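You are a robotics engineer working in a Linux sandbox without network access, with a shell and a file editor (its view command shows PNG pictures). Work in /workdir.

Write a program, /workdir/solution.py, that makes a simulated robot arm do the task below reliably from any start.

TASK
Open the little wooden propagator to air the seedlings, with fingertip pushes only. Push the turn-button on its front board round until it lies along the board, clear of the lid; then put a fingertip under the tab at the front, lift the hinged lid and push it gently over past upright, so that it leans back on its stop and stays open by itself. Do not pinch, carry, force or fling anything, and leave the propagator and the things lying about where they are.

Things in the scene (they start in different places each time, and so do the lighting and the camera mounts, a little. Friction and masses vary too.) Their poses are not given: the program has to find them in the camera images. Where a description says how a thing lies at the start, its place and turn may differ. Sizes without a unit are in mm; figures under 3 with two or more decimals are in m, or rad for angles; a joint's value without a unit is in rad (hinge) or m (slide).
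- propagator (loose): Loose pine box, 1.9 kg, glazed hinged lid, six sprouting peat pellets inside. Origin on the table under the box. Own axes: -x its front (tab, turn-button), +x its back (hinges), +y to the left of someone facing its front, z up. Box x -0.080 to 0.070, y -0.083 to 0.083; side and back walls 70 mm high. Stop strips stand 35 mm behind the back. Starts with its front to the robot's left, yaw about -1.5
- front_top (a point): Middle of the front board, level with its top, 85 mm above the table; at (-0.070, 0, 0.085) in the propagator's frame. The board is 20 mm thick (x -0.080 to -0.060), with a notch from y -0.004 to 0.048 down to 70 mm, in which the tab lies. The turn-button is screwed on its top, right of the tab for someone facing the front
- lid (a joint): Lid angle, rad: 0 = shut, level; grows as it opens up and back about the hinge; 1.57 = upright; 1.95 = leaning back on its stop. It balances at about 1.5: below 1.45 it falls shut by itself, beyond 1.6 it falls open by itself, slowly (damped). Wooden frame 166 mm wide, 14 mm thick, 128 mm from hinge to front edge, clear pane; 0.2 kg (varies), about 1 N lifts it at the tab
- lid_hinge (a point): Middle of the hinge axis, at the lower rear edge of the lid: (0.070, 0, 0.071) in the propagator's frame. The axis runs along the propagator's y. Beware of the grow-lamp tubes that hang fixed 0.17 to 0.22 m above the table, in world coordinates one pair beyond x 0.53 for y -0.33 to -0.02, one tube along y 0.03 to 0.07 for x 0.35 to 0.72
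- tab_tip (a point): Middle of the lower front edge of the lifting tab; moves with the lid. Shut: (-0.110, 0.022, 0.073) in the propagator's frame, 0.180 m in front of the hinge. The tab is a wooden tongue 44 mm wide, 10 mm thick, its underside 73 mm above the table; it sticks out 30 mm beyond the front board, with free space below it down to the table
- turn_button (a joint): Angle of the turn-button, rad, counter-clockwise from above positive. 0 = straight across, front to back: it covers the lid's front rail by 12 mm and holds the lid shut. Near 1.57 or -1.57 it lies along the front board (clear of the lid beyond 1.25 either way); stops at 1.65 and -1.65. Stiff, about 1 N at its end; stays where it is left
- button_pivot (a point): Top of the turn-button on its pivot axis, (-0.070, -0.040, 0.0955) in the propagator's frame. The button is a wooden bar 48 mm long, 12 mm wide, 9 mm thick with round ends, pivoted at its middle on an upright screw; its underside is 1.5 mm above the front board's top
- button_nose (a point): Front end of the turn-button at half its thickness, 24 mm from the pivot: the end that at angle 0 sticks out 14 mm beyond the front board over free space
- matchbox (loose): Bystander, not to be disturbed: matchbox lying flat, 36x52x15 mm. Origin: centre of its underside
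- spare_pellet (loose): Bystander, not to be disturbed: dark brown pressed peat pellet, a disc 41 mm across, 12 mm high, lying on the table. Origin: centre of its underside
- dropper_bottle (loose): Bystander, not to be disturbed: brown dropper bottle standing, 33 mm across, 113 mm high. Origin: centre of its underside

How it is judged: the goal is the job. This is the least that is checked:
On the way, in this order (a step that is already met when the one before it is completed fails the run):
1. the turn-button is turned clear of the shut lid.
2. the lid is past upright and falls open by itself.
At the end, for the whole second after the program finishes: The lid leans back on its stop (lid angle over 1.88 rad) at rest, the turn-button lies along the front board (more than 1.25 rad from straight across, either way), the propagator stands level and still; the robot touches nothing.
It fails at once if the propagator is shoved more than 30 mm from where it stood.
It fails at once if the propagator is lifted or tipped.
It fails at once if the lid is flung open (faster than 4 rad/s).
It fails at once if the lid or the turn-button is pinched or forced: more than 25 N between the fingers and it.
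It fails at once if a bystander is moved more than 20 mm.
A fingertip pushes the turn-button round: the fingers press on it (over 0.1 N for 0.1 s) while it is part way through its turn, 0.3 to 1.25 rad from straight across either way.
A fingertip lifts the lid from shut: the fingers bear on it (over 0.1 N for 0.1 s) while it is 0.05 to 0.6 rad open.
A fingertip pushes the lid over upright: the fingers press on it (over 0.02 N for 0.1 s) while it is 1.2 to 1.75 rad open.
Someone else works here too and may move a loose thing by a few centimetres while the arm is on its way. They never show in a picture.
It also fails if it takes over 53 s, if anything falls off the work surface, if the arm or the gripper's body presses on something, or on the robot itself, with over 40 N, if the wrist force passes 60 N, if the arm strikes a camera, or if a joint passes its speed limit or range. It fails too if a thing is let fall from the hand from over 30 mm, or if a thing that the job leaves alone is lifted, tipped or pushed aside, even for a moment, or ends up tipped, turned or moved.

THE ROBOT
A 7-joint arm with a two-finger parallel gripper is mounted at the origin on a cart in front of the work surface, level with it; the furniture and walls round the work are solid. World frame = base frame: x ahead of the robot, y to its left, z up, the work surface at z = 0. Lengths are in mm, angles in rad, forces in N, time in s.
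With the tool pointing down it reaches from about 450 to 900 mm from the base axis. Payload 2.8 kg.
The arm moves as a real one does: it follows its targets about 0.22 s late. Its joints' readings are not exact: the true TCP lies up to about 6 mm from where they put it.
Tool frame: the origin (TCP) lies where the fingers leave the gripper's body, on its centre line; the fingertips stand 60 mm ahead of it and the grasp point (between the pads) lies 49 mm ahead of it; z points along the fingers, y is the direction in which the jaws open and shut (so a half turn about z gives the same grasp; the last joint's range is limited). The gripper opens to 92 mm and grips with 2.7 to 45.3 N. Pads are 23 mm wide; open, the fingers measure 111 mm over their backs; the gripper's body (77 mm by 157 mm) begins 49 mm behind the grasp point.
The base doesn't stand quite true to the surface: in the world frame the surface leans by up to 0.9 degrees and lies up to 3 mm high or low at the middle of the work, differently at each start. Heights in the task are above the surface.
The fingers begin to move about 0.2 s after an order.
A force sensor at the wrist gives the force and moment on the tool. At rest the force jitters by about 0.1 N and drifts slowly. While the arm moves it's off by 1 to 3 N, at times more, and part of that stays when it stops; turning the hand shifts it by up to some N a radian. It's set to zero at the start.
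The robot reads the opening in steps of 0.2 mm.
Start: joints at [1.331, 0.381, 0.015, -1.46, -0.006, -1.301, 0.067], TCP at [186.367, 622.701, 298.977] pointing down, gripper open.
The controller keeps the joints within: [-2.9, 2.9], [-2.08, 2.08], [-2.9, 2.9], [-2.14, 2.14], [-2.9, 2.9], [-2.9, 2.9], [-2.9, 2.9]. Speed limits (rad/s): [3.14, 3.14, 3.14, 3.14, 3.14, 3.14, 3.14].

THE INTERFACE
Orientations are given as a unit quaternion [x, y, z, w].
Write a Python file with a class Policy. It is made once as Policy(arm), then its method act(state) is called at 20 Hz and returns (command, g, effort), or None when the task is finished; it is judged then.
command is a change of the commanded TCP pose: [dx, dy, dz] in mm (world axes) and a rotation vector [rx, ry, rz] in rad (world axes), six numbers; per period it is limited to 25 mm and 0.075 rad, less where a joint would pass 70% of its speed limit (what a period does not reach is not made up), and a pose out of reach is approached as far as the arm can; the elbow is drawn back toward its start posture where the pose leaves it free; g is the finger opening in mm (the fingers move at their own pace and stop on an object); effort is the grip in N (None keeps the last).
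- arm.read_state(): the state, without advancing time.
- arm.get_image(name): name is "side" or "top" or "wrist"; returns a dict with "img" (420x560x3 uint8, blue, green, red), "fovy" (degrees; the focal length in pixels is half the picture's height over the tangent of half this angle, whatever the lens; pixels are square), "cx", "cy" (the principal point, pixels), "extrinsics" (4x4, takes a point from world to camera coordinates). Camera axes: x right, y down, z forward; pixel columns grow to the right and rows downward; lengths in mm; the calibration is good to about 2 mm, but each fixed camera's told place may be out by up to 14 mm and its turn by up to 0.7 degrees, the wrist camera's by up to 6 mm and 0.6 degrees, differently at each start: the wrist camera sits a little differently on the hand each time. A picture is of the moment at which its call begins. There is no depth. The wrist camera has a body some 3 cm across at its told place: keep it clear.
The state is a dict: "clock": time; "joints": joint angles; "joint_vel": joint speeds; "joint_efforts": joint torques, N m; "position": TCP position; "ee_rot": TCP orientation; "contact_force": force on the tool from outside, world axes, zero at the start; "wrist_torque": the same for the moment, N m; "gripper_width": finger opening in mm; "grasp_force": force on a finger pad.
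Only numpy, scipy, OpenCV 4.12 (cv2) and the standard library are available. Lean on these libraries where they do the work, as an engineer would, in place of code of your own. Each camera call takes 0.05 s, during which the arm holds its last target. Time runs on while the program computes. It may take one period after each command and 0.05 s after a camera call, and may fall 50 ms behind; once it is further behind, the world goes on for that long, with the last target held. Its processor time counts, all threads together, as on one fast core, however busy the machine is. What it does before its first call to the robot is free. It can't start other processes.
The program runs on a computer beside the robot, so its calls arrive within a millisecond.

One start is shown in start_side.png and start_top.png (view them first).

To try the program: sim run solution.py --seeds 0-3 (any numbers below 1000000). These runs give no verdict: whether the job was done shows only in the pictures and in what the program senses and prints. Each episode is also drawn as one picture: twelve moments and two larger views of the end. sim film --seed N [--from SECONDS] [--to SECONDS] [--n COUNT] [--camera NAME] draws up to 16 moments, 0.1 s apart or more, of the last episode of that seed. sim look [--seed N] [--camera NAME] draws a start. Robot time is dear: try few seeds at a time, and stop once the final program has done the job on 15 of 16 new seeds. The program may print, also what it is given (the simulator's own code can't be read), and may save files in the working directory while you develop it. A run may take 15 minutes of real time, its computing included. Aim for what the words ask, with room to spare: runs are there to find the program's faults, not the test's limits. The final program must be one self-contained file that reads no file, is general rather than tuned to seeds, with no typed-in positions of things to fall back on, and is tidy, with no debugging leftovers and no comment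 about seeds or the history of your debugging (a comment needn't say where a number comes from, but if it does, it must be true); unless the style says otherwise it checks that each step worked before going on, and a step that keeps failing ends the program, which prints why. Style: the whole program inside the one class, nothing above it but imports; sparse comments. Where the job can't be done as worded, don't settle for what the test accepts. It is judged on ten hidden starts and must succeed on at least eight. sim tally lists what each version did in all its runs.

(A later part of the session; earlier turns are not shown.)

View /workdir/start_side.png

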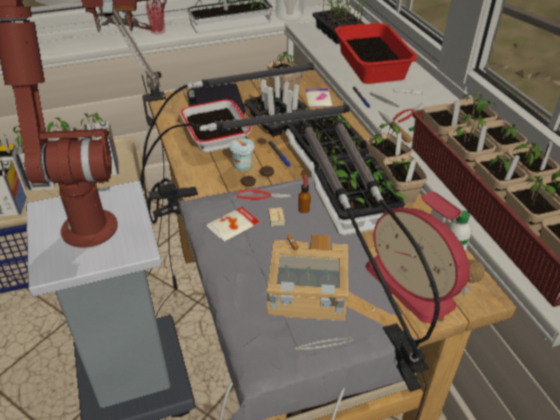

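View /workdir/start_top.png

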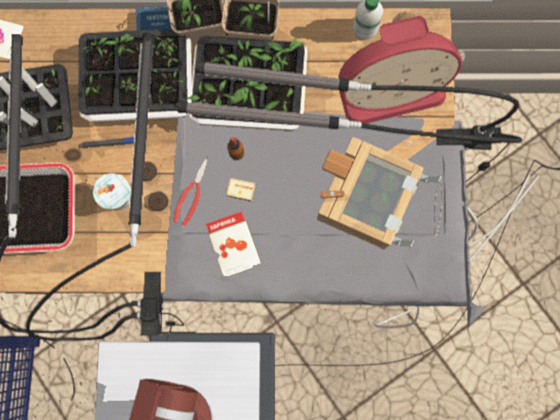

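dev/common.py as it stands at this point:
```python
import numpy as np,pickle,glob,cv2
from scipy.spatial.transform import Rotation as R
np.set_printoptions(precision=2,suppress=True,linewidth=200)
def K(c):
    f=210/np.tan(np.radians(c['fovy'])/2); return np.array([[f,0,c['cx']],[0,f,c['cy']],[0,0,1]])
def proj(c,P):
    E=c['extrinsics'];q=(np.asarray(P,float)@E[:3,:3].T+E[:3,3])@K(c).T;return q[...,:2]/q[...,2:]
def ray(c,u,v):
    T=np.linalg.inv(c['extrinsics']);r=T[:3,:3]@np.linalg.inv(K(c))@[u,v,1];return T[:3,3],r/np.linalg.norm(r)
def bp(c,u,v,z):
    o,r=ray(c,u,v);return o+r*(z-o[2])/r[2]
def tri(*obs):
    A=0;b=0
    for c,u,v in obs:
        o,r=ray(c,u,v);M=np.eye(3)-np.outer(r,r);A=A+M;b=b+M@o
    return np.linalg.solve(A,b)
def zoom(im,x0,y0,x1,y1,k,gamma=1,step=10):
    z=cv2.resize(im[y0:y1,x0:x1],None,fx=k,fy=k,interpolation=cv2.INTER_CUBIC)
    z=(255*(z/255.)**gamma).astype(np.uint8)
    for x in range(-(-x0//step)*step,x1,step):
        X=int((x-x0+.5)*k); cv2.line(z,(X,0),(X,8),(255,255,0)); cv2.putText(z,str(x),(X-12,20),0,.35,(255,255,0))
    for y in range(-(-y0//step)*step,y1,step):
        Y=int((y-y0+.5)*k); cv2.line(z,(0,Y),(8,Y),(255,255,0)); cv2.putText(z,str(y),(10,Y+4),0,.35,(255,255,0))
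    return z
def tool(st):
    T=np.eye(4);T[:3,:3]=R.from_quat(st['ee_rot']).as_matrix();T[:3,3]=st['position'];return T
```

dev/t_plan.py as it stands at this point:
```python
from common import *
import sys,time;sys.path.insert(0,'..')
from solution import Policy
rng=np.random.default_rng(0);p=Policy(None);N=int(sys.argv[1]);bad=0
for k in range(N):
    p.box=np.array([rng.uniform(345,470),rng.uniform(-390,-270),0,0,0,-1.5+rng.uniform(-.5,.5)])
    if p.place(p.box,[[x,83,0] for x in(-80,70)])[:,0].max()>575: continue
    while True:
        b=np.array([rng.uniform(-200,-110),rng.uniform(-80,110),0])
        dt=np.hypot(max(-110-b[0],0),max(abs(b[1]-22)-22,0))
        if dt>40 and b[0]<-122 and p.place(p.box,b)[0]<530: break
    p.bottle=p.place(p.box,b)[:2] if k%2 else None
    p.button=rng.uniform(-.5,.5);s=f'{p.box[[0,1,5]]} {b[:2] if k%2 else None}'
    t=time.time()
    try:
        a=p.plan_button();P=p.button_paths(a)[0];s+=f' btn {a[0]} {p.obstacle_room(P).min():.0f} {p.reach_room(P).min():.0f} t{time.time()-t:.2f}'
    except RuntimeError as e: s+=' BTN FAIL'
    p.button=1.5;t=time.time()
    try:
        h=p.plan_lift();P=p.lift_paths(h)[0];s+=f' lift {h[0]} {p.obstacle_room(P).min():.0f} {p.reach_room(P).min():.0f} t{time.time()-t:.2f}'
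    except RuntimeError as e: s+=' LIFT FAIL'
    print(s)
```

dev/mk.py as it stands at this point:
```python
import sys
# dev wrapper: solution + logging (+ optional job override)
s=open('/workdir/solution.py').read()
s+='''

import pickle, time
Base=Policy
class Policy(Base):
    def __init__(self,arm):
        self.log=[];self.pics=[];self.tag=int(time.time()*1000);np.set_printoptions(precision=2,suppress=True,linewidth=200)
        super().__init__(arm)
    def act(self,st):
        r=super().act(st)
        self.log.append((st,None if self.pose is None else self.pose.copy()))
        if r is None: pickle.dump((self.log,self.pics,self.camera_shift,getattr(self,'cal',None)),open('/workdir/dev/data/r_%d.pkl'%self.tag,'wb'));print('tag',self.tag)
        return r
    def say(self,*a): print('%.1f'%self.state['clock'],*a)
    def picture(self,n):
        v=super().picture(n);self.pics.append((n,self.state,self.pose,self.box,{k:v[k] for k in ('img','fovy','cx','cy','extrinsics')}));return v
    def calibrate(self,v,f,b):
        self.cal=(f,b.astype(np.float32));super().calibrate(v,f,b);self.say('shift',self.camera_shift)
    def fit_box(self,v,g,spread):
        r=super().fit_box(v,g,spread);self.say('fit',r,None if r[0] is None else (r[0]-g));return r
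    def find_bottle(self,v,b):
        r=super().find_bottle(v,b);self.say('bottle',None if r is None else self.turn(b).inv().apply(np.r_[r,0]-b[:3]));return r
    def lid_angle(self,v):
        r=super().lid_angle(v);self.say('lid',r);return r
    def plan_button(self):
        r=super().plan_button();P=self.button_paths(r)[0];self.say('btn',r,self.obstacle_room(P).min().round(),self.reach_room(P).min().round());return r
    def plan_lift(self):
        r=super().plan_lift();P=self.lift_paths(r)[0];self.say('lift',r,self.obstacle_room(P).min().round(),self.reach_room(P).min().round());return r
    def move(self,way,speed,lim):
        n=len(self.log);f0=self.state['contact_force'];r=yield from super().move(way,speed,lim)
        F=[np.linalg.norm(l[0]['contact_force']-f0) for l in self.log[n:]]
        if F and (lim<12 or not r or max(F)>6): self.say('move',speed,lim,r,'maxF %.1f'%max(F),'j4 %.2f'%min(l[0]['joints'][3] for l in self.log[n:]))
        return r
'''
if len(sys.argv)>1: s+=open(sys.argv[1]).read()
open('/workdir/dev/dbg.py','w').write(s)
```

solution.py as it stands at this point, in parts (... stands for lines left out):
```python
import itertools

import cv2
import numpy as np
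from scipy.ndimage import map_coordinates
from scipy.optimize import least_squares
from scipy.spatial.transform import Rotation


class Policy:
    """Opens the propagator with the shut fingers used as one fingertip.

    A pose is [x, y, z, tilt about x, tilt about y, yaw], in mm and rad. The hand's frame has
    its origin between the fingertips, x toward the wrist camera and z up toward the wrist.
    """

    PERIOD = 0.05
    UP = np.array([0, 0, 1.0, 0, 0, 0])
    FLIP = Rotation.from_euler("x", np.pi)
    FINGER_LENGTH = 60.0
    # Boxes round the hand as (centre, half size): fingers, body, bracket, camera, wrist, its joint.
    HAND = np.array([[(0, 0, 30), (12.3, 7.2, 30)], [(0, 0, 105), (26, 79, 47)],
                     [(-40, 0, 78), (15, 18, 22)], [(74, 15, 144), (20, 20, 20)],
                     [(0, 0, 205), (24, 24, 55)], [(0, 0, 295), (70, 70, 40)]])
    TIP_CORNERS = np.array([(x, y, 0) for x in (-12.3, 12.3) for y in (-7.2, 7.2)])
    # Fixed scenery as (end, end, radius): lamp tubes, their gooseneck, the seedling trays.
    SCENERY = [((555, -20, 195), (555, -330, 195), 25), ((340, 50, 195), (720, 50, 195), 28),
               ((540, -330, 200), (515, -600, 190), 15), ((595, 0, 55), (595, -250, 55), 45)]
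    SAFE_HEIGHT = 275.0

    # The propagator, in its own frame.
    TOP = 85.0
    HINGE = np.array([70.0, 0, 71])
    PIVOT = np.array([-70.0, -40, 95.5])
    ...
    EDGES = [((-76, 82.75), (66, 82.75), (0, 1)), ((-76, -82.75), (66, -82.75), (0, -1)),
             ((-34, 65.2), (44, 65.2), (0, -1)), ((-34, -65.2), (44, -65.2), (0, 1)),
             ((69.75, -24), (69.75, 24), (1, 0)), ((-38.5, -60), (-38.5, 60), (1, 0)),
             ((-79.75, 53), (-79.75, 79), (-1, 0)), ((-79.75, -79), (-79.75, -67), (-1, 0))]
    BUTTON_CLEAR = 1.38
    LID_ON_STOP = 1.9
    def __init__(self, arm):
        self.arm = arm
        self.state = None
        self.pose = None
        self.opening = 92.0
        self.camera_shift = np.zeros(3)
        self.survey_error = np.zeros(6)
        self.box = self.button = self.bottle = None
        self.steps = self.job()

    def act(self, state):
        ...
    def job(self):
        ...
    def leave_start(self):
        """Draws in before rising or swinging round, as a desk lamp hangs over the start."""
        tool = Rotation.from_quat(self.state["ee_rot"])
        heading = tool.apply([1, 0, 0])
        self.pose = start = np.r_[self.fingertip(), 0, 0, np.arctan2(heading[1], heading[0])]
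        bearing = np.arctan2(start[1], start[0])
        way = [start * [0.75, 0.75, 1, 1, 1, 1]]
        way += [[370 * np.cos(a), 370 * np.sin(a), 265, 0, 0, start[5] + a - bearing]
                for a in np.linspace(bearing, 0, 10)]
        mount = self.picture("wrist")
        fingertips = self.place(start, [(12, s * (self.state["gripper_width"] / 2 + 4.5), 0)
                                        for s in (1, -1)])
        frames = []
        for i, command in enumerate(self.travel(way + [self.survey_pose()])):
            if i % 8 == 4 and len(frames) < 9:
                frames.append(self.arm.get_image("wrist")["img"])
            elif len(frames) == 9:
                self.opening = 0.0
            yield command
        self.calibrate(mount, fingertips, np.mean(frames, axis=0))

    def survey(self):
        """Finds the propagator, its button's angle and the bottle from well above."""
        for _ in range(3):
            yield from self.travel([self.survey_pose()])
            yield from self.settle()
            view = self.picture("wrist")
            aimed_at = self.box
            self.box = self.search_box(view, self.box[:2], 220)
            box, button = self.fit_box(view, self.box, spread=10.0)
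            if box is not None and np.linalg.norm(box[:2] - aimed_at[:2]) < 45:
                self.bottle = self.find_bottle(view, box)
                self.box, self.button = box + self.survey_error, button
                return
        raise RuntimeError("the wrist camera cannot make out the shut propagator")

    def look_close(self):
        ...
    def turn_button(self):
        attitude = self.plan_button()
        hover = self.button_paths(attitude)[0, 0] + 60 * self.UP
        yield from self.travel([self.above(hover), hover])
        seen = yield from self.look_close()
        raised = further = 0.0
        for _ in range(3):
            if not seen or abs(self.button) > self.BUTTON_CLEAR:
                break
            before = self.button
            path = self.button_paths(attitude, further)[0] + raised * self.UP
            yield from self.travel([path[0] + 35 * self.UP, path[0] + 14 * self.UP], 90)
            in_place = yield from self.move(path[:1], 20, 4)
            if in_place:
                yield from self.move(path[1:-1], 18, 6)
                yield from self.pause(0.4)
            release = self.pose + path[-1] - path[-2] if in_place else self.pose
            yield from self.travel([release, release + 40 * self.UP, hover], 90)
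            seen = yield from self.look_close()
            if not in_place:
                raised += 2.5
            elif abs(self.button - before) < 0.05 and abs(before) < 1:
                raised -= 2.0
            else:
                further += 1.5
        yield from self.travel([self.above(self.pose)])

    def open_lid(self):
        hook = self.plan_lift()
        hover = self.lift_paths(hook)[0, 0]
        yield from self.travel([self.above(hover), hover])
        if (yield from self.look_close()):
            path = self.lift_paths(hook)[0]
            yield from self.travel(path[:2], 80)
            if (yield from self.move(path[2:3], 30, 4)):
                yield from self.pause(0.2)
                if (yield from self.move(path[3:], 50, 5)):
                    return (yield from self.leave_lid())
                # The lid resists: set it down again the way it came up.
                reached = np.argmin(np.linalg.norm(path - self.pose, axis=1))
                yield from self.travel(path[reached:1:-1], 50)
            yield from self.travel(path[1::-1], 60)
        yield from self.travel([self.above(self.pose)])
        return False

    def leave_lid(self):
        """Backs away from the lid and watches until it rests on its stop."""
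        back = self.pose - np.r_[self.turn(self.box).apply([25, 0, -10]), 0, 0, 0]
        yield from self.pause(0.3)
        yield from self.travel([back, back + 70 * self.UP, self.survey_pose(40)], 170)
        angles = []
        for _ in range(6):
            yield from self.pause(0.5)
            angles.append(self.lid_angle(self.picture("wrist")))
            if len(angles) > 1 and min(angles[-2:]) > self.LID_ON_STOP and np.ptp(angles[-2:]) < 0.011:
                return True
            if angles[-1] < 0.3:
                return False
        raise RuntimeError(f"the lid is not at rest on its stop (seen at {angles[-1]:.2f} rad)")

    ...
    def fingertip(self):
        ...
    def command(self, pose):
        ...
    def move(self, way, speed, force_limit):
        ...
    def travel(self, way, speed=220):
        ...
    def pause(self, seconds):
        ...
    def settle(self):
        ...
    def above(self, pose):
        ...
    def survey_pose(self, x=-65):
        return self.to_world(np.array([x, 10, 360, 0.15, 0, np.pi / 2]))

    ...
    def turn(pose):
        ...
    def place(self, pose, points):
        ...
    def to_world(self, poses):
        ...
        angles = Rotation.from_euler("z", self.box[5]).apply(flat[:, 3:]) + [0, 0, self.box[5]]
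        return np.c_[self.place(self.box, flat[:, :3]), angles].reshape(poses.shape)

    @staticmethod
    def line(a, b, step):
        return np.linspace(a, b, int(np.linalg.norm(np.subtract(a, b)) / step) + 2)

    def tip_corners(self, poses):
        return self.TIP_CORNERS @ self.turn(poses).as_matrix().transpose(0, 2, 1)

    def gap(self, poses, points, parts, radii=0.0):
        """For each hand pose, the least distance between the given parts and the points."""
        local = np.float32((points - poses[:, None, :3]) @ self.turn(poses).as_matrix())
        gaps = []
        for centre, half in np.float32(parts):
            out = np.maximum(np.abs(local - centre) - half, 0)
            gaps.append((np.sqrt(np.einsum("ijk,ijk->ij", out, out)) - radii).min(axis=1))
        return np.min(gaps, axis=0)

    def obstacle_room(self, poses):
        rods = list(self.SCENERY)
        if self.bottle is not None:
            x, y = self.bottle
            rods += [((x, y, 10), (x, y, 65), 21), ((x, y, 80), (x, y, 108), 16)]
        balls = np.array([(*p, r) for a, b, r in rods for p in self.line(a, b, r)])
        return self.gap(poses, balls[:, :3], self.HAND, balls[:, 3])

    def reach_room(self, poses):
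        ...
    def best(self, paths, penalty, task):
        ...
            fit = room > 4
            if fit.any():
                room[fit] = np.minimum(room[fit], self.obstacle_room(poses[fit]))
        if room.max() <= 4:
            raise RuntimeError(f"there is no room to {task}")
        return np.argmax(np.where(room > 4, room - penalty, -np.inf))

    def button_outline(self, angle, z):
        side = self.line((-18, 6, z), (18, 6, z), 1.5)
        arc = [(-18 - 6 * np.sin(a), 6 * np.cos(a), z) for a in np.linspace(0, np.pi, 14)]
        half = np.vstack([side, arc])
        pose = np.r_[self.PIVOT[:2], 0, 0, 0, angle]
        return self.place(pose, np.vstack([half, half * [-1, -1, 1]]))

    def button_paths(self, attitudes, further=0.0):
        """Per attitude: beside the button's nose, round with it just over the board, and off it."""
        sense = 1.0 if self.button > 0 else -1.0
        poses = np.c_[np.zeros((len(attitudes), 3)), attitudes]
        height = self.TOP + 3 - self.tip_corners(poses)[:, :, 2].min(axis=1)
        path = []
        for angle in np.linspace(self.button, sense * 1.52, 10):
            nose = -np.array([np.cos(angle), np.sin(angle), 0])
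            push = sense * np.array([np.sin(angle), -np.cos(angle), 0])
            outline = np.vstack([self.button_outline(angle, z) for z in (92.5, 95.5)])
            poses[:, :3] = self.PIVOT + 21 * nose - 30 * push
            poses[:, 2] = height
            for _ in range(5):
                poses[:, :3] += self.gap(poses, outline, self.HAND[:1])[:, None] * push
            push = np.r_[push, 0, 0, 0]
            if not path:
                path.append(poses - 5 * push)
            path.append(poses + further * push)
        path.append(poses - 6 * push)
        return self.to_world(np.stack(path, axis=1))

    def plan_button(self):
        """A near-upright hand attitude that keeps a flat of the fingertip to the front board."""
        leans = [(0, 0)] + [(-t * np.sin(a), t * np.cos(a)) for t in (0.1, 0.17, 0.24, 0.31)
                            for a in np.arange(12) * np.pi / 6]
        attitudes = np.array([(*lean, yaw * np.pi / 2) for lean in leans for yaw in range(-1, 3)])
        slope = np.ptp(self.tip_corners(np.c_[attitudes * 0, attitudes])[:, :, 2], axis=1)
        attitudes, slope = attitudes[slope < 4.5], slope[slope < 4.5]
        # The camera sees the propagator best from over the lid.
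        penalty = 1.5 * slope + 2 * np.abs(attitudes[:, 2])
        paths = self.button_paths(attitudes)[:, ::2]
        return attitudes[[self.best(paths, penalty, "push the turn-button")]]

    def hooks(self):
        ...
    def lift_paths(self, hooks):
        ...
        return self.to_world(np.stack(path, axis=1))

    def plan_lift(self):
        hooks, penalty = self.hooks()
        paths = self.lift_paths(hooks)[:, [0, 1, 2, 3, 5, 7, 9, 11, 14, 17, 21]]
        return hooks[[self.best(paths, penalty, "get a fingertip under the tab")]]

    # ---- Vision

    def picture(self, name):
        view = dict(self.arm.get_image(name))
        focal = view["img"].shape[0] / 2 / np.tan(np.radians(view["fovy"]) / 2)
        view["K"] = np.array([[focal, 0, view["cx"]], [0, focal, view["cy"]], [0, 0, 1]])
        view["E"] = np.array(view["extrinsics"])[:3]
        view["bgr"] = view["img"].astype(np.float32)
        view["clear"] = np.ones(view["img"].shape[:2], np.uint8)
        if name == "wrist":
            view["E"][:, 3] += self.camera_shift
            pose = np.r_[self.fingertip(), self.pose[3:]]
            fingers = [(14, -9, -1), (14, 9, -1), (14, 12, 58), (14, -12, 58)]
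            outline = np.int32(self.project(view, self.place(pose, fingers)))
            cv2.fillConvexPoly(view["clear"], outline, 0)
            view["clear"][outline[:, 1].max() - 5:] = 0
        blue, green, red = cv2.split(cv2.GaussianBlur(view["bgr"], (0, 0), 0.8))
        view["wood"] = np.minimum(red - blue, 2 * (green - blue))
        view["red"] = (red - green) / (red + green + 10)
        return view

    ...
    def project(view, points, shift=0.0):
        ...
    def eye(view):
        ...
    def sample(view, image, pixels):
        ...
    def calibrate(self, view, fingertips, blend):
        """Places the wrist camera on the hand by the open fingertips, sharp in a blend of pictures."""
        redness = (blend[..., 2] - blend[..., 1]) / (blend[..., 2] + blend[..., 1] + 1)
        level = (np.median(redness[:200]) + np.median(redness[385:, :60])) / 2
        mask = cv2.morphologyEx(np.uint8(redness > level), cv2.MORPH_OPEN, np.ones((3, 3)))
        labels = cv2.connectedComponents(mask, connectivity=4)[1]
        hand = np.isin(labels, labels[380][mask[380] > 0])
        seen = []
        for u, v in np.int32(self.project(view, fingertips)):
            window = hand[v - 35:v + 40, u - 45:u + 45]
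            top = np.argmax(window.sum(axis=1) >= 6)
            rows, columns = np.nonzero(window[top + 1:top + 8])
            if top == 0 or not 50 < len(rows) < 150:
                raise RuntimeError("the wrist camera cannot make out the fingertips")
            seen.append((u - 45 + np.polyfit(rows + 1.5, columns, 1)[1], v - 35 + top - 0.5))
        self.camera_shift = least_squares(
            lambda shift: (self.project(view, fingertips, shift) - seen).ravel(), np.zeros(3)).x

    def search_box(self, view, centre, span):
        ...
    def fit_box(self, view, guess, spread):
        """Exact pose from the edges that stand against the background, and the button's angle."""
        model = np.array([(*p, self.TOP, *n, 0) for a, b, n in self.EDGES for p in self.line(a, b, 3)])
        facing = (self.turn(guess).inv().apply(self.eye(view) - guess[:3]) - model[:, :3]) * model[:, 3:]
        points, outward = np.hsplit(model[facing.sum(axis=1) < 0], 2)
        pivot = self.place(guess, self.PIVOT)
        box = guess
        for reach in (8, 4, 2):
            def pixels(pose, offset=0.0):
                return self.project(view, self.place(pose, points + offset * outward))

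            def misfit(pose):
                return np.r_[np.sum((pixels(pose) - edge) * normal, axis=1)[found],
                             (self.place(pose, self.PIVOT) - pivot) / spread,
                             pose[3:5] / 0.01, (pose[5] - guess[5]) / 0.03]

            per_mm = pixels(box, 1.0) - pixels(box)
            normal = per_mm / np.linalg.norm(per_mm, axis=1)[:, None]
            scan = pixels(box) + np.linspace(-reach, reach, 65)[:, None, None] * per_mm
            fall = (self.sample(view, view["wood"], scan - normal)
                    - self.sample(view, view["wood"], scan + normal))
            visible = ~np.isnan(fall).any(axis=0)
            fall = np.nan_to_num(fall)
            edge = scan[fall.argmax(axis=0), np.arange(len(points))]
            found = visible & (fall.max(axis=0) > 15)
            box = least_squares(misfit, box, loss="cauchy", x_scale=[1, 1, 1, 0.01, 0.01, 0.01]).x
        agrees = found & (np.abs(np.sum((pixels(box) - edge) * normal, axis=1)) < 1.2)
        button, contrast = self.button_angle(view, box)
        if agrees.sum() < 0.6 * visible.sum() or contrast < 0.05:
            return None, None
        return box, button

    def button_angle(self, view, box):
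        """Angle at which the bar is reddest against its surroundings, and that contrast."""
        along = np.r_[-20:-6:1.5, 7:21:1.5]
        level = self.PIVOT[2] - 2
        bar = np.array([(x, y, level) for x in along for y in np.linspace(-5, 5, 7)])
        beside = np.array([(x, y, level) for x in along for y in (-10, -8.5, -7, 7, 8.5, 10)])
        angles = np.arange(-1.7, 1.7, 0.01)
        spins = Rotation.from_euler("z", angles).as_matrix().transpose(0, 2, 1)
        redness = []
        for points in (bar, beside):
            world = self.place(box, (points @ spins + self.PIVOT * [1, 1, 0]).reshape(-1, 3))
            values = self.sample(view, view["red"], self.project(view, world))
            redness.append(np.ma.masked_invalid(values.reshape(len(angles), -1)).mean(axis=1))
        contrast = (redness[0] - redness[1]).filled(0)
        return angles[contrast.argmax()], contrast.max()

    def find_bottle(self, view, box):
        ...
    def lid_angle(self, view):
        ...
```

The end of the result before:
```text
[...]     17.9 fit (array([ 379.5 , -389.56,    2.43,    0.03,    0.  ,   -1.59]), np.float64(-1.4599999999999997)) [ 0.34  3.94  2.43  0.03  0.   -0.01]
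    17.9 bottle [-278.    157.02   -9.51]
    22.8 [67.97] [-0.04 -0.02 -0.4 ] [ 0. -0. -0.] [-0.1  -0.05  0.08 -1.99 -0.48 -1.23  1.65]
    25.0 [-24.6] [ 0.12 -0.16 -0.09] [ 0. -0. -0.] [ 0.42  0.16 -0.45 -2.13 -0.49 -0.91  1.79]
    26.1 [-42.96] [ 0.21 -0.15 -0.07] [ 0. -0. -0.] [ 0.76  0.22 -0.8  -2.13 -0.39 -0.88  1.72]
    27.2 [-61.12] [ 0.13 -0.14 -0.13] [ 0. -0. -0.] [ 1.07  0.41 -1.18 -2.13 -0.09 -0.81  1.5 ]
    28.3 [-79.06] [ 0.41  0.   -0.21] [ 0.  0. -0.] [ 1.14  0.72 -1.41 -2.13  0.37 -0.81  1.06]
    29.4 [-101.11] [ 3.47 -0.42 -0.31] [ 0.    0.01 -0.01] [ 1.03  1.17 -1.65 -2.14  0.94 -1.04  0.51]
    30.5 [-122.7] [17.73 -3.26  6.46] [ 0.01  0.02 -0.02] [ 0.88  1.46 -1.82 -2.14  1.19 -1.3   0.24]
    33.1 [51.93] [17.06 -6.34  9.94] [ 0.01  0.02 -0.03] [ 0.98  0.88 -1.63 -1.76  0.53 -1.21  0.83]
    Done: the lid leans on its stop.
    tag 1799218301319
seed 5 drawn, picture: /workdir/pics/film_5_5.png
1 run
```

```bash
cd /workdir/dev; cat > show.py <<'E'
from common import *
import sys;sys.path.insert(0,'..')
from solution import Policy
def load(tag): return pickle.load(open(sorted(glob.glob(f'data/r_*{tag}*.pkl'))[-1],'rb'))
if __name__=='__main__':
    rows=[]
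    for tag in sys.argv[1:]:
        log,pics,shift,cal=load(tag)
        ims=[p[4]['img'] for p in pics[2:]][:6]
        rows+=ims+[ims[0]*0]*(-len(ims)%3)
    cv2.imwrite('/tmp/m.png',np.vstack([np.hstack(rows[i:i+3]) for i in range(0,len(rows),3)]))
E
python3 show.py 1319
```

View /tmp/m.png

View /workdir/pics/film_5_5.png

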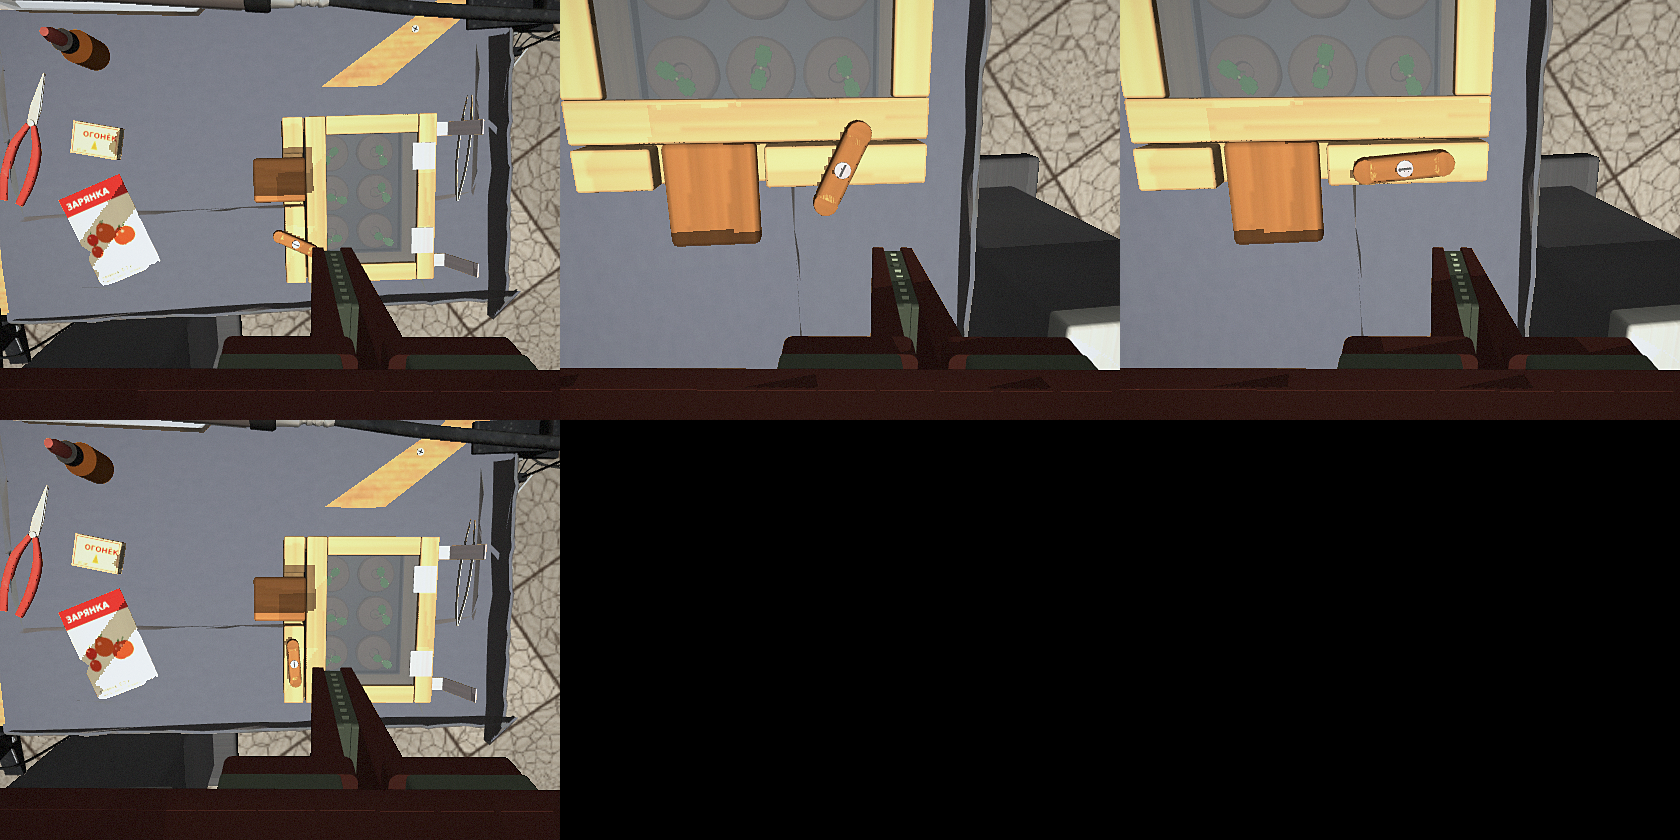

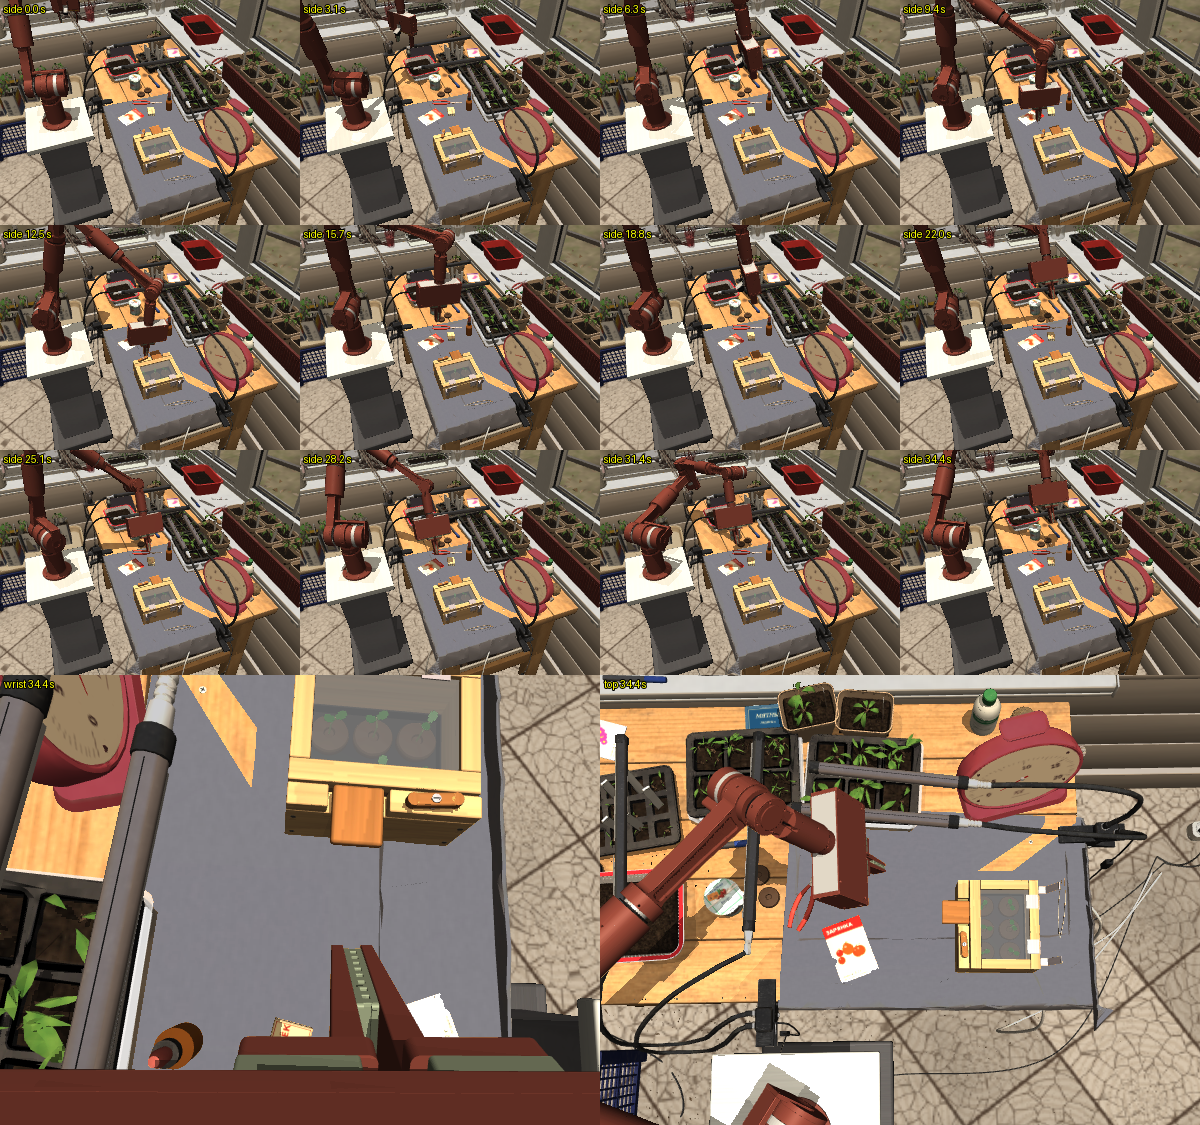

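```bash
cd /workdir; python3 - <<'E'
s=open('solution.py').read()
def between(a,b,new):
    global s
    i=s.index(a);j=s.index(b,i);s=s[:i]+new+s[j:]
def rep(a,b):
    global s
    assert s.count(a)==1,a;s=s.replace(a,b)
rep('with the shut fingers used as one fingertip','with fingertip pushes, guided by the wrist camera')
between('    # Boxes round the hand','    # Fixed scenery','''    OPEN = 92.0
    # Boxes round the hand as (centre, half size): body, bracket, camera, wrist.
    BODY = np.array([[(0, 0, 105), (26, 79, 47)], [(-40, 0, 78), (15, 18, 22)],
                     [(74, 15, 144), (20, 20, 20)], [(0, 0, 205), (24, 24, 55)]])
    # The fingers in use: 0 both, shut; 1 or -1 that one of the open pair.
    FINGERS = {0: np.array([[(0, 0, 30), (12.3, 7.2, 30)]]),
               1: np.array([[(0, y, 30), (12.3, 3.8, 30)] for y in (49.6, -49.6)]),
               -1: np.array([[(0, y, 30), (12.3, 3.8, 30)] for y in (-49.6, 49.6)])}
''')
rep('self.opening = 92.0','self.opening = self.OPEN')
rep('''        hook = self.plan_lift()
        hover = self.lift_paths(hook)[0, 0]
''','''        finger, hook = self.plan_lift()
        self.opening = self.OPEN * abs(finger)
        hover = self.lift_paths(hook, finger)[0, 0]
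''')
rep('path = self.lift_paths(hook)[0]','path = self.lift_paths(hook, finger)[0]')
rep('''        for _ in range(3):
            yield from self.travel([self.survey_pose()])''','''        self.opening = 0.0
        for _ in range(3):
            yield from self.travel([self.survey_pose()])''')
rep('''        yield from self.travel([back, back + 70 * self.UP, self.survey_pose(40)], 170)
''','''        yield from self.travel([back, back + 80 * self.UP], 120)
        self.opening = 0.0
        yield from self.travel([self.survey_pose(40)])
''')
rep('[x, 10, 360,','[x, -5, 360,')
between('    def tip_corners','    def gap','''    def corners(self, poses, boxes):
        """Corners of boxes on the hand, for each pose; a box's lower four come first."""
        signs = np.array(list(itertools.product((-1, 1), repeat=3)))[:, ::-1]
        points = (boxes[:, :1] + boxes[:, 1:] * signs).reshape(-1, 3)
        return points @ self.turn(poses).as_matrix().transpose(0, 2, 1) + poses[:, None, :3]

''')
between('    def obstacle_room','    def button_outline','''    def wrist(self, poses):
        """Middle of the wrist joint's housing, and the arm's room to reach the poses, about in mm.

        Close to the base the elbow is fully bent and gains the last few cm by swinging aside.
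        """
        hand = self.turn(poses)
        axis = hand.apply([0, 0, 1])
        centre = poses[:, :3] + 295 * axis
        across = np.zeros(3)
        for _ in range(3):
            end = centre + 40 * across - [0, 0, 210.6]
            span = np.linalg.norm(end, axis=1)
            pitch = np.arcsin(end[:, 2] / span) - np.arccos(span / 971.5)
            bearing = np.arctan2(end[:, 1], end[:, 0])
            across = np.cross(axis, Rotation.from_euler("yz", np.c_[-pitch, bearing]).apply([1, 0, 0]))
            bent = np.linalg.norm(across, axis=1)
            across /= bent[:, None]
        twist = np.arccos(np.clip(np.sum(across * hand.apply([0, 1, 0]), axis=1), -1, 1))
        twist = np.maximum(twist, np.abs(poses[:, 5] - bearing))
        room = np.min([(span - 400) / 3.5, 100 * (bent - 0.25), 100 * (2.7 - twist)], axis=0)
        return centre + 30 * across, room

    def room(self, paths, finger):
        """Least room along each path and the way down to it, counted up to an ample 22 mm."""
        rods = list(self.SCENERY)
        if self.bottle is not None:
            x, y = self.bottle
            rods += [((x, y, 10), (x, y, 55), 19), ((x, y, 70), (x, y, 85), 14), ((x, y, 95), (x, y, 108), 10)]
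        balls = np.array([(*p, r) for a, b, r in rods for p in self.line(a, b, 0.8 * r)])
        parts = np.vstack([self.FINGERS[finger], self.BODY])
        overhead = paths[:, 0] * (1 - self.UP) + self.SAFE_HEIGHT * self.UP
        room = np.full(len(paths), 22.0)
        for poses in [*paths.swapaxes(0, 1), *np.linspace(overhead, paths[:, 0], 4, endpoint=False)]:
            fit = room > 0
            if fit.any():
                housing, reach = self.wrist(poses[fit])
                room[fit] = np.min([room[fit], reach, self.gap(poses[fit], balls[:, :3], parts, balls[:, 3]),
                                    (cdist(housing, balls[:, :3]) - balls[:, 3] - 60).min(axis=1)], axis=0)
        return np.where(room > 4, room, -np.inf)

''')
rep('from scipy.spatial.transform','from scipy.spatial.distance import cdist\nfrom scipy.spatial.transform')
rep('self.tip_corners(poses)[:, :, 2].min(axis=1)','self.corners(poses, self.FINGERS[0])[:, :, 2].min(axis=1)')
rep('self.gap(poses, outline, self.HAND[:1])','self.gap(poses, outline, self.FINGERS[0])')
rep('self.tip_corners(np.c_[attitudes * 0, attitudes])[:, :, 2]','self.corners(np.c_[attitudes * 0, attitudes], self.FINGERS[0])[:, :4, 2]')
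between('        paths = self.button_paths(attitudes)[:, ::2]','    # ---- Vision','''        score = self.room(self.button_paths(attitudes)[:, ::2], 0) - penalty
        if np.isinf(score.max()):
            raise RuntimeError("there is no room to push the turn-button")
        return attitudes[[score.argmax()]]

    def lift_poses(self, hooks, finger):
        """Per hook (place along the tab, attitude), hand poses in the propagator's frame.

        The slanted finger slides in under the tab, rises to its front edge and carries that edge
        round the hinge. The edge only ever slips toward the fingertip, so it cannot wedge.
        """
        poses = np.c_[np.zeros((len(hooks), 3)), hooks[:, 1:]]
        axis = self.turn(poses).apply([0, 0, 1])
        slant = np.arctan2(-axis[:, 0], axis[:, 2])
        tip = self.corners(poses, self.FINGERS[finger])[:, :4]
        ahead = tip[:, :, 0] * np.cos(slant)[:, None] + tip[:, :, 2] * np.sin(slant)[:, None]
        lead = np.einsum("ijk,ij->ik", tip, softmax(ahead, axis=1))
        path = []
        for angle in np.linspace(0, 1.8, 19):
            length = np.interp(angle, (0, 0.6), (24, 18))
            relative = np.minimum(slant + angle, np.pi / 2)
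            on_lid = np.c_[-110 + length * np.sin(relative), hooks[:, 0] - 12 * axis[:, 1],
                           73 - length * np.cos(relative)]
            path.append(Rotation.from_euler("y", angle).apply(on_lid - self.HINGE) + self.HINGE - lead)
        under = path[0] - np.outer(4.5 / np.sin(slant), [0, 0, 1])
        path = np.stack([under + 90 * axis + [0, 0, 20], under + 55 * axis, under] + path, axis=1)
        return np.dstack([path, np.broadcast_to(hooks[:, None, 1:], path.shape)])

    def clear_of_box(self, poses, finger):
        """Whether the hand, its finger under the tab, is clear of the propagator and low things."""
        parts = np.vstack([self.FINGERS[finger], self.BODY])
        x, y, z = self.corners(poses, parts).T
        outside = np.max([-80 - x, np.abs(y) - 83, z - self.TOP], axis=0)
        rims = [[(-80, -83, 85), (-80, 83, 85), (-80, 83, 20)], [(-80, 83, 85), (0, 83, 85)],
                [(-80, 0, 83), (-110, 0, 83), (-110, 44, 83), (-80, 44, 83)], [(-110, 0, 73), (-110, 44, 73)]]
        points = [self.line(a, b, 5) for rim in rims for a, b in zip(rim, rim[1:])]
        points = np.vstack(points + [self.button_outline(self.button, self.PIVOT[2])[::5]])
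        return (outside.min(axis=0) > 7) & (z.min(axis=0) > 24) & (self.gap(poses, points, parts[1:]) > 7)

    def plan_lift(self):
        """The finger and hook with most room, preferring shut fingers square to the tab."""
        hooks = np.array(list(itertools.product(
            (12, 22, 32), np.arange(-0.6, 0.31, 0.1), (-0.35, -0.45, -0.55, -0.7), np.arange(-4, 7) * np.pi / 8)))
        penalty = (np.abs(hooks[:, 0] - 22) / 5 + 6 * np.abs(hooks[:, 1]) + 10 * np.abs(hooks[:, 2] + 0.55)
                   + np.abs(hooks[:, 3]))
        best = (-np.inf, None, None)
        for finger in self.FINGERS:
            poses = self.lift_poses(hooks, finger)[:, [0, 1, 2, 4, 6, 8, 10, 13, 16, 21]]
            clear = self.clear_of_box(poses[:, 2], finger)
            score = self.room(self.to_world(poses[clear]), finger) - penalty[clear] - 3 * abs(finger)
            if score.max() > best[0]:
                best = (score.max(), finger, hooks[clear][[score.argmax()]])
            if best[0] > 14:
                break
        if best[1] is None:
            raise RuntimeError("there is no room to get a fingertip under the tab")
        return best[1:]

''')
rep('hover = self.lift_paths(hook, finger)[0, 0]','poses = self.lift_poses(hook, finger)[0]\n        hover = self.to_world(poses[0])')
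rep('path = self.lift_paths(hook, finger)[0]','path = self.to_world(poses)')
rep('from scipy.spatial.transform import Rotation\n','from scipy.spatial.transform import Rotation\nfrom scipy.special import softmax\n')
between('            fingers = [(14, -9','        blue, green, red = cv2.split(cv2.Gauss','''            for side in (-1, 1):
                finger = np.array([(14, -1, -1), (-14, -1, -1), (14, 9, -1), (14, 12, 58), (-14, -1, 58)], float)
                finger[:, 1] = side * (finger[:, 1] + self.state["gripper_width"] / 2)
                outline = np.int32(self.project(view, self.place(pose, finger)))
                cv2.fillConvexPoly(view["clear"], cv2.convexHull(outline), 0)
            view["clear"][outline[3, 1] - 5:] = 0
''')
rep('np.median(redness[385:, :60])','np.percentile(redness[340:], 90)')
rep('labels[380][mask[380] > 0]','labels[330][mask[330] > 0]')
rep('np.r_[np.sum((pixels(pose) - edge) * normal, axis=1)[found],','np.r_[np.tanh(np.sum((pixels(pose) - edge) * normal, axis=1)[found] / reach * 2) * reach / 2,')
rep('loss="cauchy", ','')
rep('angles = np.arange(-1.7, 1.7, 0.01)','angles = np.arange(-157, 158) * 0.01')
rep('    FLIP = Rotation.from_euler("x", np.pi)\n','')
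open('solution.py','w').write(s)
m=open('dev/mk.py').read()
m=m.replace("self.obstacle_room(P).min().round(),self.reach_room(P).min().round());return r\n    def plan_lift","self.room(P[None],0),self.wrist(P)[1].min().round());return r\n    def plan_lift")
m=m.replace("P=self.lift_paths(r)[0];self.say('lift',r,self.obstacle_room(P).min().round(),self.reach_room(P).min().round())","P=self.to_world(self.lift_poses(r[1],r[0]));self.say('lift',r,self.room(P,r[0]),self.wrist(P[0])[1].min().round())")
open('dev/mk.py','w').write(m)
E
cd dev; cat > t_plan.py <<'E'
from common import *
import sys,time;sys.path.insert(0,'..')
from solution import Policy
rng=np.random.default_rng(0);p=Policy(None);N=int(sys.argv[1]);bad=0
fixed=[((407.6,-343.6,-1.79),(-157,55)),((402,-282,-1.62),(-125,85)),((385,-355,-2.06),(-190,10)),((430,-380,-1.82),(-160,-50))]
for k in range(N):
    p.box=np.array([rng.uniform(345,460),rng.uniform(-410,-275),0,0,0,-1.6+rng.uniform(-.47,.47)])
    while True:
        b=np.array([rng.uniform(-200,-110),rng.uniform(-80,110),0])
        dt=np.hypot(max(-110-b[0],0),max(abs(b[1]-22)-22,0))
        if dt>40 and b[0]<-122 and p.place(p.box,b)[0]<530: break
    has=k%2
    if k<4: p.box[[0,1,5]]=fixed[k][0];b[:2]=fixed[k][1];has=1
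    p.bottle=p.place(p.box,b)[:2] if has else None
    p.button=rng.uniform(-.5,.5);s=f'{p.box[[0,1,5]]} {b[:2].round() if has else None}'
    t=time.time()
    try:
        a=p.plan_button();P=p.button_paths(a);s+=f' btn {a[0]} {p.room(P,0)[0]:.0f} {p.wrist(P[0])[1].min():.0f} t{time.time()-t:.2f}'
    except RuntimeError as e: s+=' BTN FAIL'
    p.button=1.5;t=time.time()
    try:
        f,h=p.plan_lift();P=p.to_world(p.lift_poses(h,f));s+=f' lift {f} {h[0]} {p.room(P,f)[0]:.0f} {p.wrist(P[0])[1].min():.0f} t{time.time()-t:.2f}'
    except RuntimeError as e: s+=' LIFT FAIL'
    print(s)
E
OMP_NUM_THREADS=1 python3 t_plan.py 80
```

```text
[ 407.6  -343.6    -1.79] [-157.   55.] btn [0. 0. 0.] 21 21 t0.23 lift 0 [12.    0.2  -0.35  2.36] 6 6 t0.46
[ 402.   -282.     -1.62] [-125.   85.] btn [-0.24  0.    0.  ] 21 23 t0.18 lift 1 [12.   -0.3  -0.45 -0.39] 14 15 t0.48
[ 385.   -355.     -2.06] [-190.   10.] btn [0. 0. 0.] 22 23 t0.19 lift 1 [12.   -0.   -0.35  0.  ] 10 20 t0.41
[ 430.   -380.     -1.82] [-160.  -50.] btn [ 0.1 -0.   0. ] 22 25 t0.18 LIFT FAIL
[ 413.34 -364.38   -1.7 ] None btn [0. 0. 0.] 22 23 t0.19 lift 1 [22.   -0.1  -0.35  0.  ] 17 17 t0.48
[ 435.52 -377.69   -1.25] [-195.  -16.] btn [0. 0. 0.] 22 27 t0.19 lift 0 [22.   -0.2  -0.35  0.  ] 14 15 t0.52
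[ 396.79 -302.5    -1.85] None btn [-0.1  0.   0. ] 22 22 t0.18 lift 1 [12.   -0.1  -0.35 -0.39] 16 16 t0.46
[ 355.44 -331.66   -1.79] [-140.  -42.] btn [-0.1  0.   0. ] 14 14 t0.18 lift 0 [32.   -0.   -0.35  0.79] 11 11 t0.55
[ 386.99 -395.76   -1.48] None btn [0. 0. 0.] 21 21 t0.20 lift 0 [22.   -0.2  -0.35  0.  ] 19 19 t0.32
[ 454.13 -347.89   -1.36] [-155.   21.] btn [0. 0. 0.] 22 26 t0.20 LIFT FAIL
[ 392.69 -310.84   -1.4 ] None btn [-0.31  0.    0.  ] 22 22 t0.19 lift 0 [22.   -0.3  -0.45  0.39] 12 12 t0.58
[ 346.69 -293.41   -1.15] [-179.   72.] btn [-0.    0.31 -1.57] 18 18 t0.17 LIFT FAIL
[ 375.6  -337.24   -1.65] None btn [-0.17  0.    0.  ] 22 22 t0.18 lift 0 [22.   -0.1  -0.35  0.  ] 15 15 t0.62
[ 432.16 -340.78   -1.2 ] [-194.   80.] btn [0. 0. 0.] 20 20 t0.20 lift 0 [22.   -0.2  -0.35  0.  ] 8 8 t0.52
[ 384.6  -351.91   -1.16] None btn [-0.   0.1  0. ] 20 20 t0.19 lift 0 [32.   -0.5  -0.35  0.  ] 13 13 t0.52
[ 447.13 -379.51   -1.95] [-150.  -25.] btn [ 0.31 -0.    0.  ] 10 14 t0.17 LIFT FAIL
[ 439.08 -325.42   -1.17] None btn [-0.1  0.   0. ] 22 22 t0.19 lift 0 [22.   -0.3  -0.45  0.  ] 8 8 t0.56
[ 442.55 -390.36   -1.69] [-125.  -78.] btn [0. 0. 0.] 10 34 t0.19 lift 0 [12.    0.3  -0.35  2.36] 4 4 t0.43
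[ 354.04 -321.9    -1.81] None btn [-0.24  0.    0.  ] 22 23 t0.18 lift 0 [22.   -0.1  -0.35 -0.39] 18 18 t0.29
[ 444.45 -401.97   -1.71] [-161.   13.] btn [ 0.1 -0.   0. ] 22 30 t0.19 LIFT FAIL
[ 434.2  -368.3    -1.82] None btn [ 0.1 -0.   0. ] 22 23 t0.14 lift 1 [12.   -0.   -0.35  0.  ] 8 19 t0.29
[ 381.33 -385.33   -1.24] [-133.   84.] btn [-0.17  0.    0.  ] 22 22 t0.14 lift 0 [22.   -0.4  -0.45  1.18] 4 4 t0.37
[ 361.24 -319.54   -1.4 ] None btn [-0.    0.31 -1.57] 22 23 t0.12 lift 0 [32.   -0.4  -0.35  0.39] 17 17 t0.41
[ 409.56 -331.92   -1.89] [-153.   19.] btn [0. 0. 0.] 22 23 t0.13 LIFT FAIL
[ 457.92 -332.86   -2.06] None btn [ 0.17 -0.    1.57] -inf 24 t0.13 LIFT FAIL
[ 422.34 -383.66   -1.53] [-146.  103.] btn [0. 0. 0.] 22 27 t0.13 lift 1 [22.   -0.2  -0.35  0.  ] 18 18 t0.38
[ 402.5  -309.55   -1.9 ] None btn [-0.1  0.   0. ] 22 24 t0.12 lift 1 [22.   -0.   -0.35  0.  ] 13 14 t0.32
[ 355.09 -356.66   -1.25] [-157.   93.] btn [-0.    0.17 -1.57] 21 21 t0.14 lift 1 [32.   -0.1  -0.35  2.36] 4 4 t0.34
[ 450.26 -392.8    -2.  ] None btn [ 0.17 -0.    1.57] 8 28 t0.12 LIFT FAIL
[ 367.68 -300.9    -1.61] [-157.   75.] btn [-0.31  0.    0.  ] 21 21 t0.12 lift 0 [22.   -0.1  -0.55  1.57] 4 4 t0.35
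[ 420.34 -286.65   -2.01] None btn [0.09 0.05 0.  ] 15 15 t0.13 LIFT FAIL
[ 407.26 -394.8    -1.69] [-200.   61.] btn [0. 0. 0.] 22 27 t0.17 lift 1 [22.   -0.1  -0.35  0.  ] 18 18 t0.39
[ 360.98 -314.99   -1.3 ] None btn [-0.    0.31 -1.57] 22 23 t0.14 lift 0 [32.   -0.5  -0.35  0.  ] 15 16 t0.36
[ 402.92 -308.28   -1.21] [-157.   84.] btn [-0.    0.17 -1.57] 21 21 t0.15 lift 1 [32.   -0.   -0.35  2.36] 5 5 t0.35
[ 378.8  -306.37   -1.53] None btn [-0.31  0.    0.  ] 22 23 t0.12 lift 0 [22.   -0.2  -0.35  0.  ] 14 14 t0.53
[ 399.76 -352.15   -1.67] [-147.  -57.] btn [-0.1  0.   0. ] 22 24 t0.17 lift 0 [22.   -0.   -0.55  2.36] 8 11 t0.39
[ 423.67 -298.79   -1.23] None btn [-0.24  0.    0.  ] 21 21 t0.13 lift 0 [22.   -0.3  -0.35  0.  ] 12 12 t0.38
[ 410.44 -298.5    -1.57] [-127.  109.] btn [-0.17  0.    0.  ] 22 22 t0.13 lift 1 [22.   -0.3  -0.55  0.  ] 14 14 t0.37
[ 364.67 -357.12   -1.36] None btn [-0.    0.17  0.  ] 22 22 t0.13 lift 0 [32.   -0.4  -0.35  0.  ] 18 18 t0.43
[ 428.5  -372.19   -1.89] [-170.  -47.] btn [0.15 0.09 0.  ] 22 23 t0.15 LIFT FAIL
[ 386.72 -365.46   -1.18] None btn [-0.   0.1  0. ] 22 23 t0.13 lift 0 [22.   -0.6  -0.45 -0.39] 12 12 t0.37
[ 363.79 -290.74   -1.33] [-150.  -38.] btn [-0.    0.31 -1.57] 18 18 t0.12 lift 0 [32.   -0.4  -0.35  0.39] 11 11 t0.35
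[ 346.4  -313.75   -1.4 ] None btn [-0.    0.31 -1.57] 19 19 t0.11 lift 0 [22.   -0.5  -0.45  0.  ] 13 13 t0.37
[ 390.33 -276.08   -1.2 ] [-186.   32.] btn [-0.    0.31 -1.57] 22 22 t0.13 lift 1 [22.   -0.6  -0.45  0.39] 7 7 t0.33
[ 360.7 -367.8   -1.4] None btn [-0.    0.17  0.  ] 22 22 t0.14 lift 0 [32.   -0.4  -0.35  0.39] 18 19 t0.45
[ 399.81 -375.42   -2.  ] [-198.   30.] btn [0. 0. 0.] 22 29 t0.15 lift 1 [12.   -0.   -0.35  0.  ] 9 22 t0.35
[ 457.19 -395.49   -1.65] None btn [ 0.24 -0.    0.  ] 22 22 t0.17 lift 1 [12.   -0.   -0.35  0.  ] 17 17 t0.41
[ 419.03 -312.02   -1.99] [-168.   19.] btn [0.09 0.05 0.  ] 18 18 t0.17 LIFT FAIL
[ 349.67 -383.81   -1.18] None btn [-0.   0.1  0. ] 20 20 t0.15 lift 0 [32.   -0.6  -0.35  0.  ] 12 12 t0.37
[ 390.   -346.98   -1.3 ] [-139.   79.] btn [-0.05  0.09  0.  ] 20 20 t0.20 lift 0 [22.   -0.3  -0.35  1.18] 5 8 t0.37
[ 424.5  -286.75   -1.3 ] None btn [-0.24  0.    0.  ] 22 22 t0.14 lift 0 [22.   -0.2  -0.35  0.  ] 10 10 t0.58
[ 393.97 -356.44   -1.88] [-200.  -19.] btn [0. 0. 0.] 21 21 t0.22 lift 0 [12.    0.1  -0.35 -0.39] 5 16 t0.39
[ 375.44 -297.86   -1.91] None btn [-0.17  0.    0.  ] 22 22 t0.13 lift 1 [22.   -0.1  -0.35 -0.39] 17 17 t0.38
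[ 457.76 -332.43   -1.15] [-168.   20.] btn [0. 0. 0.] 22 24 t0.14 LIFT FAIL
[ 434.42 -387.04   -1.53] None btn [0. 0. 0.] 22 29 t0.19 lift 1 [22.   -0.2  -0.45  0.  ] 17 17 t0.49
[ 357.63 -325.63   -1.68] [-147.   59.] btn [-0.24  0.    0.  ] 20 20 t0.18 LIFT FAIL
[ 398.23 -371.29   -1.85] None btn [0. 0. 0.] 22 25 t0.18 lift 1 [12.   -0.1  -0.35  0.  ] 19 20 t0.45
[ 426.84 -296.05   -1.43] [-167.   29.] btn [-0.17  0.    0.  ] 22 22 t0.20 LIFT FAIL
[ 452.71 -357.66   -1.92] None btn [ 0.31 -0.    0.  ] 9 11 t0.17 LIFT FAIL
[ 435.72 -328.1    -1.89] [-189.   16.] btn [0.15 0.09 0.  ] 17 18 t0.17 LIFT FAIL
[ 369.96 -399.86   -1.55] None btn [-0.1  0.   0. ] 22 24 t0.19 lift 0 [22.   -0.2  -0.35  0.  ] 20 20 t0.32
[ 439.44 -356.22   -1.79] [-175.  -11.] btn [0.15 0.09 0.  ] 21 22 t0.18 LIFT FAIL
[ 405.7  -362.03   -1.47] None btn [-0.1  0.   0. ] 22 23 t0.19 lift 1 [22.   -0.4  -0.45  0.  ] 18 18 t0.60
[ 384.14 -369.07   -1.56] [-166.   27.] btn [-0.1  0.   0. ] 21 21 t0.19 LIFT FAIL
[ 394.22 -296.19   -1.99] None btn [-0.1  0.   0. ] 22 23 t0.19 lift 1 [12.   -0.   -0.35  0.  ] 14 14 t0.45
[ 366.01 -278.83   -1.23] [-154.   78.] btn [-0.    0.31  1.57] 18 18 t0.18 LIFT FAIL
[ 373.58 -283.87   -1.66] None btn [-0.31  0.    0.  ] 22 22 t0.18 lift 1 [22.   -0.4  -0.45  0.  ] 18 20 t0.58
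[ 361.45 -408.15   -1.66] [-171.   56.] btn [0. 0. 0.] 21 21 t0.21 lift 0 [12.   -0.   -0.35  2.36] 9 9 t0.56
[ 459.94 -305.24   -1.29] None btn [0. 0. 0.] 21 21 t0.22 lift 1 [22.   -0.3  -0.35  0.  ] 14 15 t0.53
[ 394.71 -340.86   -1.89] [-130.   85.] btn [-0.1  0.   0. ] 22 27 t0.19 lift 1 [12.   -0.1  -0.35  0.  ] 18 19 t0.50
[ 403.43 -329.76   -1.39] None btn [-0.17  0.    0.  ] 20 20 t0.19 lift 1 [22.   -0.5  -0.45  0.  ] 17 17 t0.54
[ 410.34 -288.51   -1.65] [-163.  -22.] btn [-0.17  0.    0.  ] 22 23 t0.20 LIFT FAIL
[ 419.84 -374.27   -1.26] None btn [0. 0. 0.] 22 23 t0.19 lift 0 [22.   -0.3  -0.45  0.  ] 12 12 t0.65
[ 417.27 -289.12   -1.91] [-187.  -57.] btn [0. 0. 0.] 17 20 t0.20 LIFT FAIL
[ 406.44 -387.63   -1.31] None btn [0. 0. 0.] 22 24 t0.21 lift 0 [22.   -0.3  -0.45  0.  ] 14 14 t0.68
[ 369.9  -361.95   -1.86] [-175.   96.] btn [-0.1  0.   0. ] 22 24 t0.18 lift 1 [22.   -0.2  -0.35  0.  ] 19 24 t0.54
[ 389.37 -327.49   -1.45] None btn [-0.24  0.    0.  ] 21 21 t0.21 lift 1 [22.   -0.5  -0.45  0.  ] 17 17 t0.58
[ 429.63 -302.6    -1.52] [-188.  -64.] btn [-0.1  0.   0. ] 22 22 t0.16 lift 1 [22.   -0.2  -0.35  0.  ] 12 14 t0.49
[ 451.67 -346.2    -1.23] None btn [0. 0. 0.] 22 26 t0.20 lift 0 [22.   -0.1  -0.35  1.96] 11 12 t0.56
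[ 426.5  -367.18   -1.23] [-176.  -79.] btn [0. 0. 0.] 22 23 t0.22 lift 0 [22.   -0.3  -0.45  0.  ] 12 12 t0.61
```

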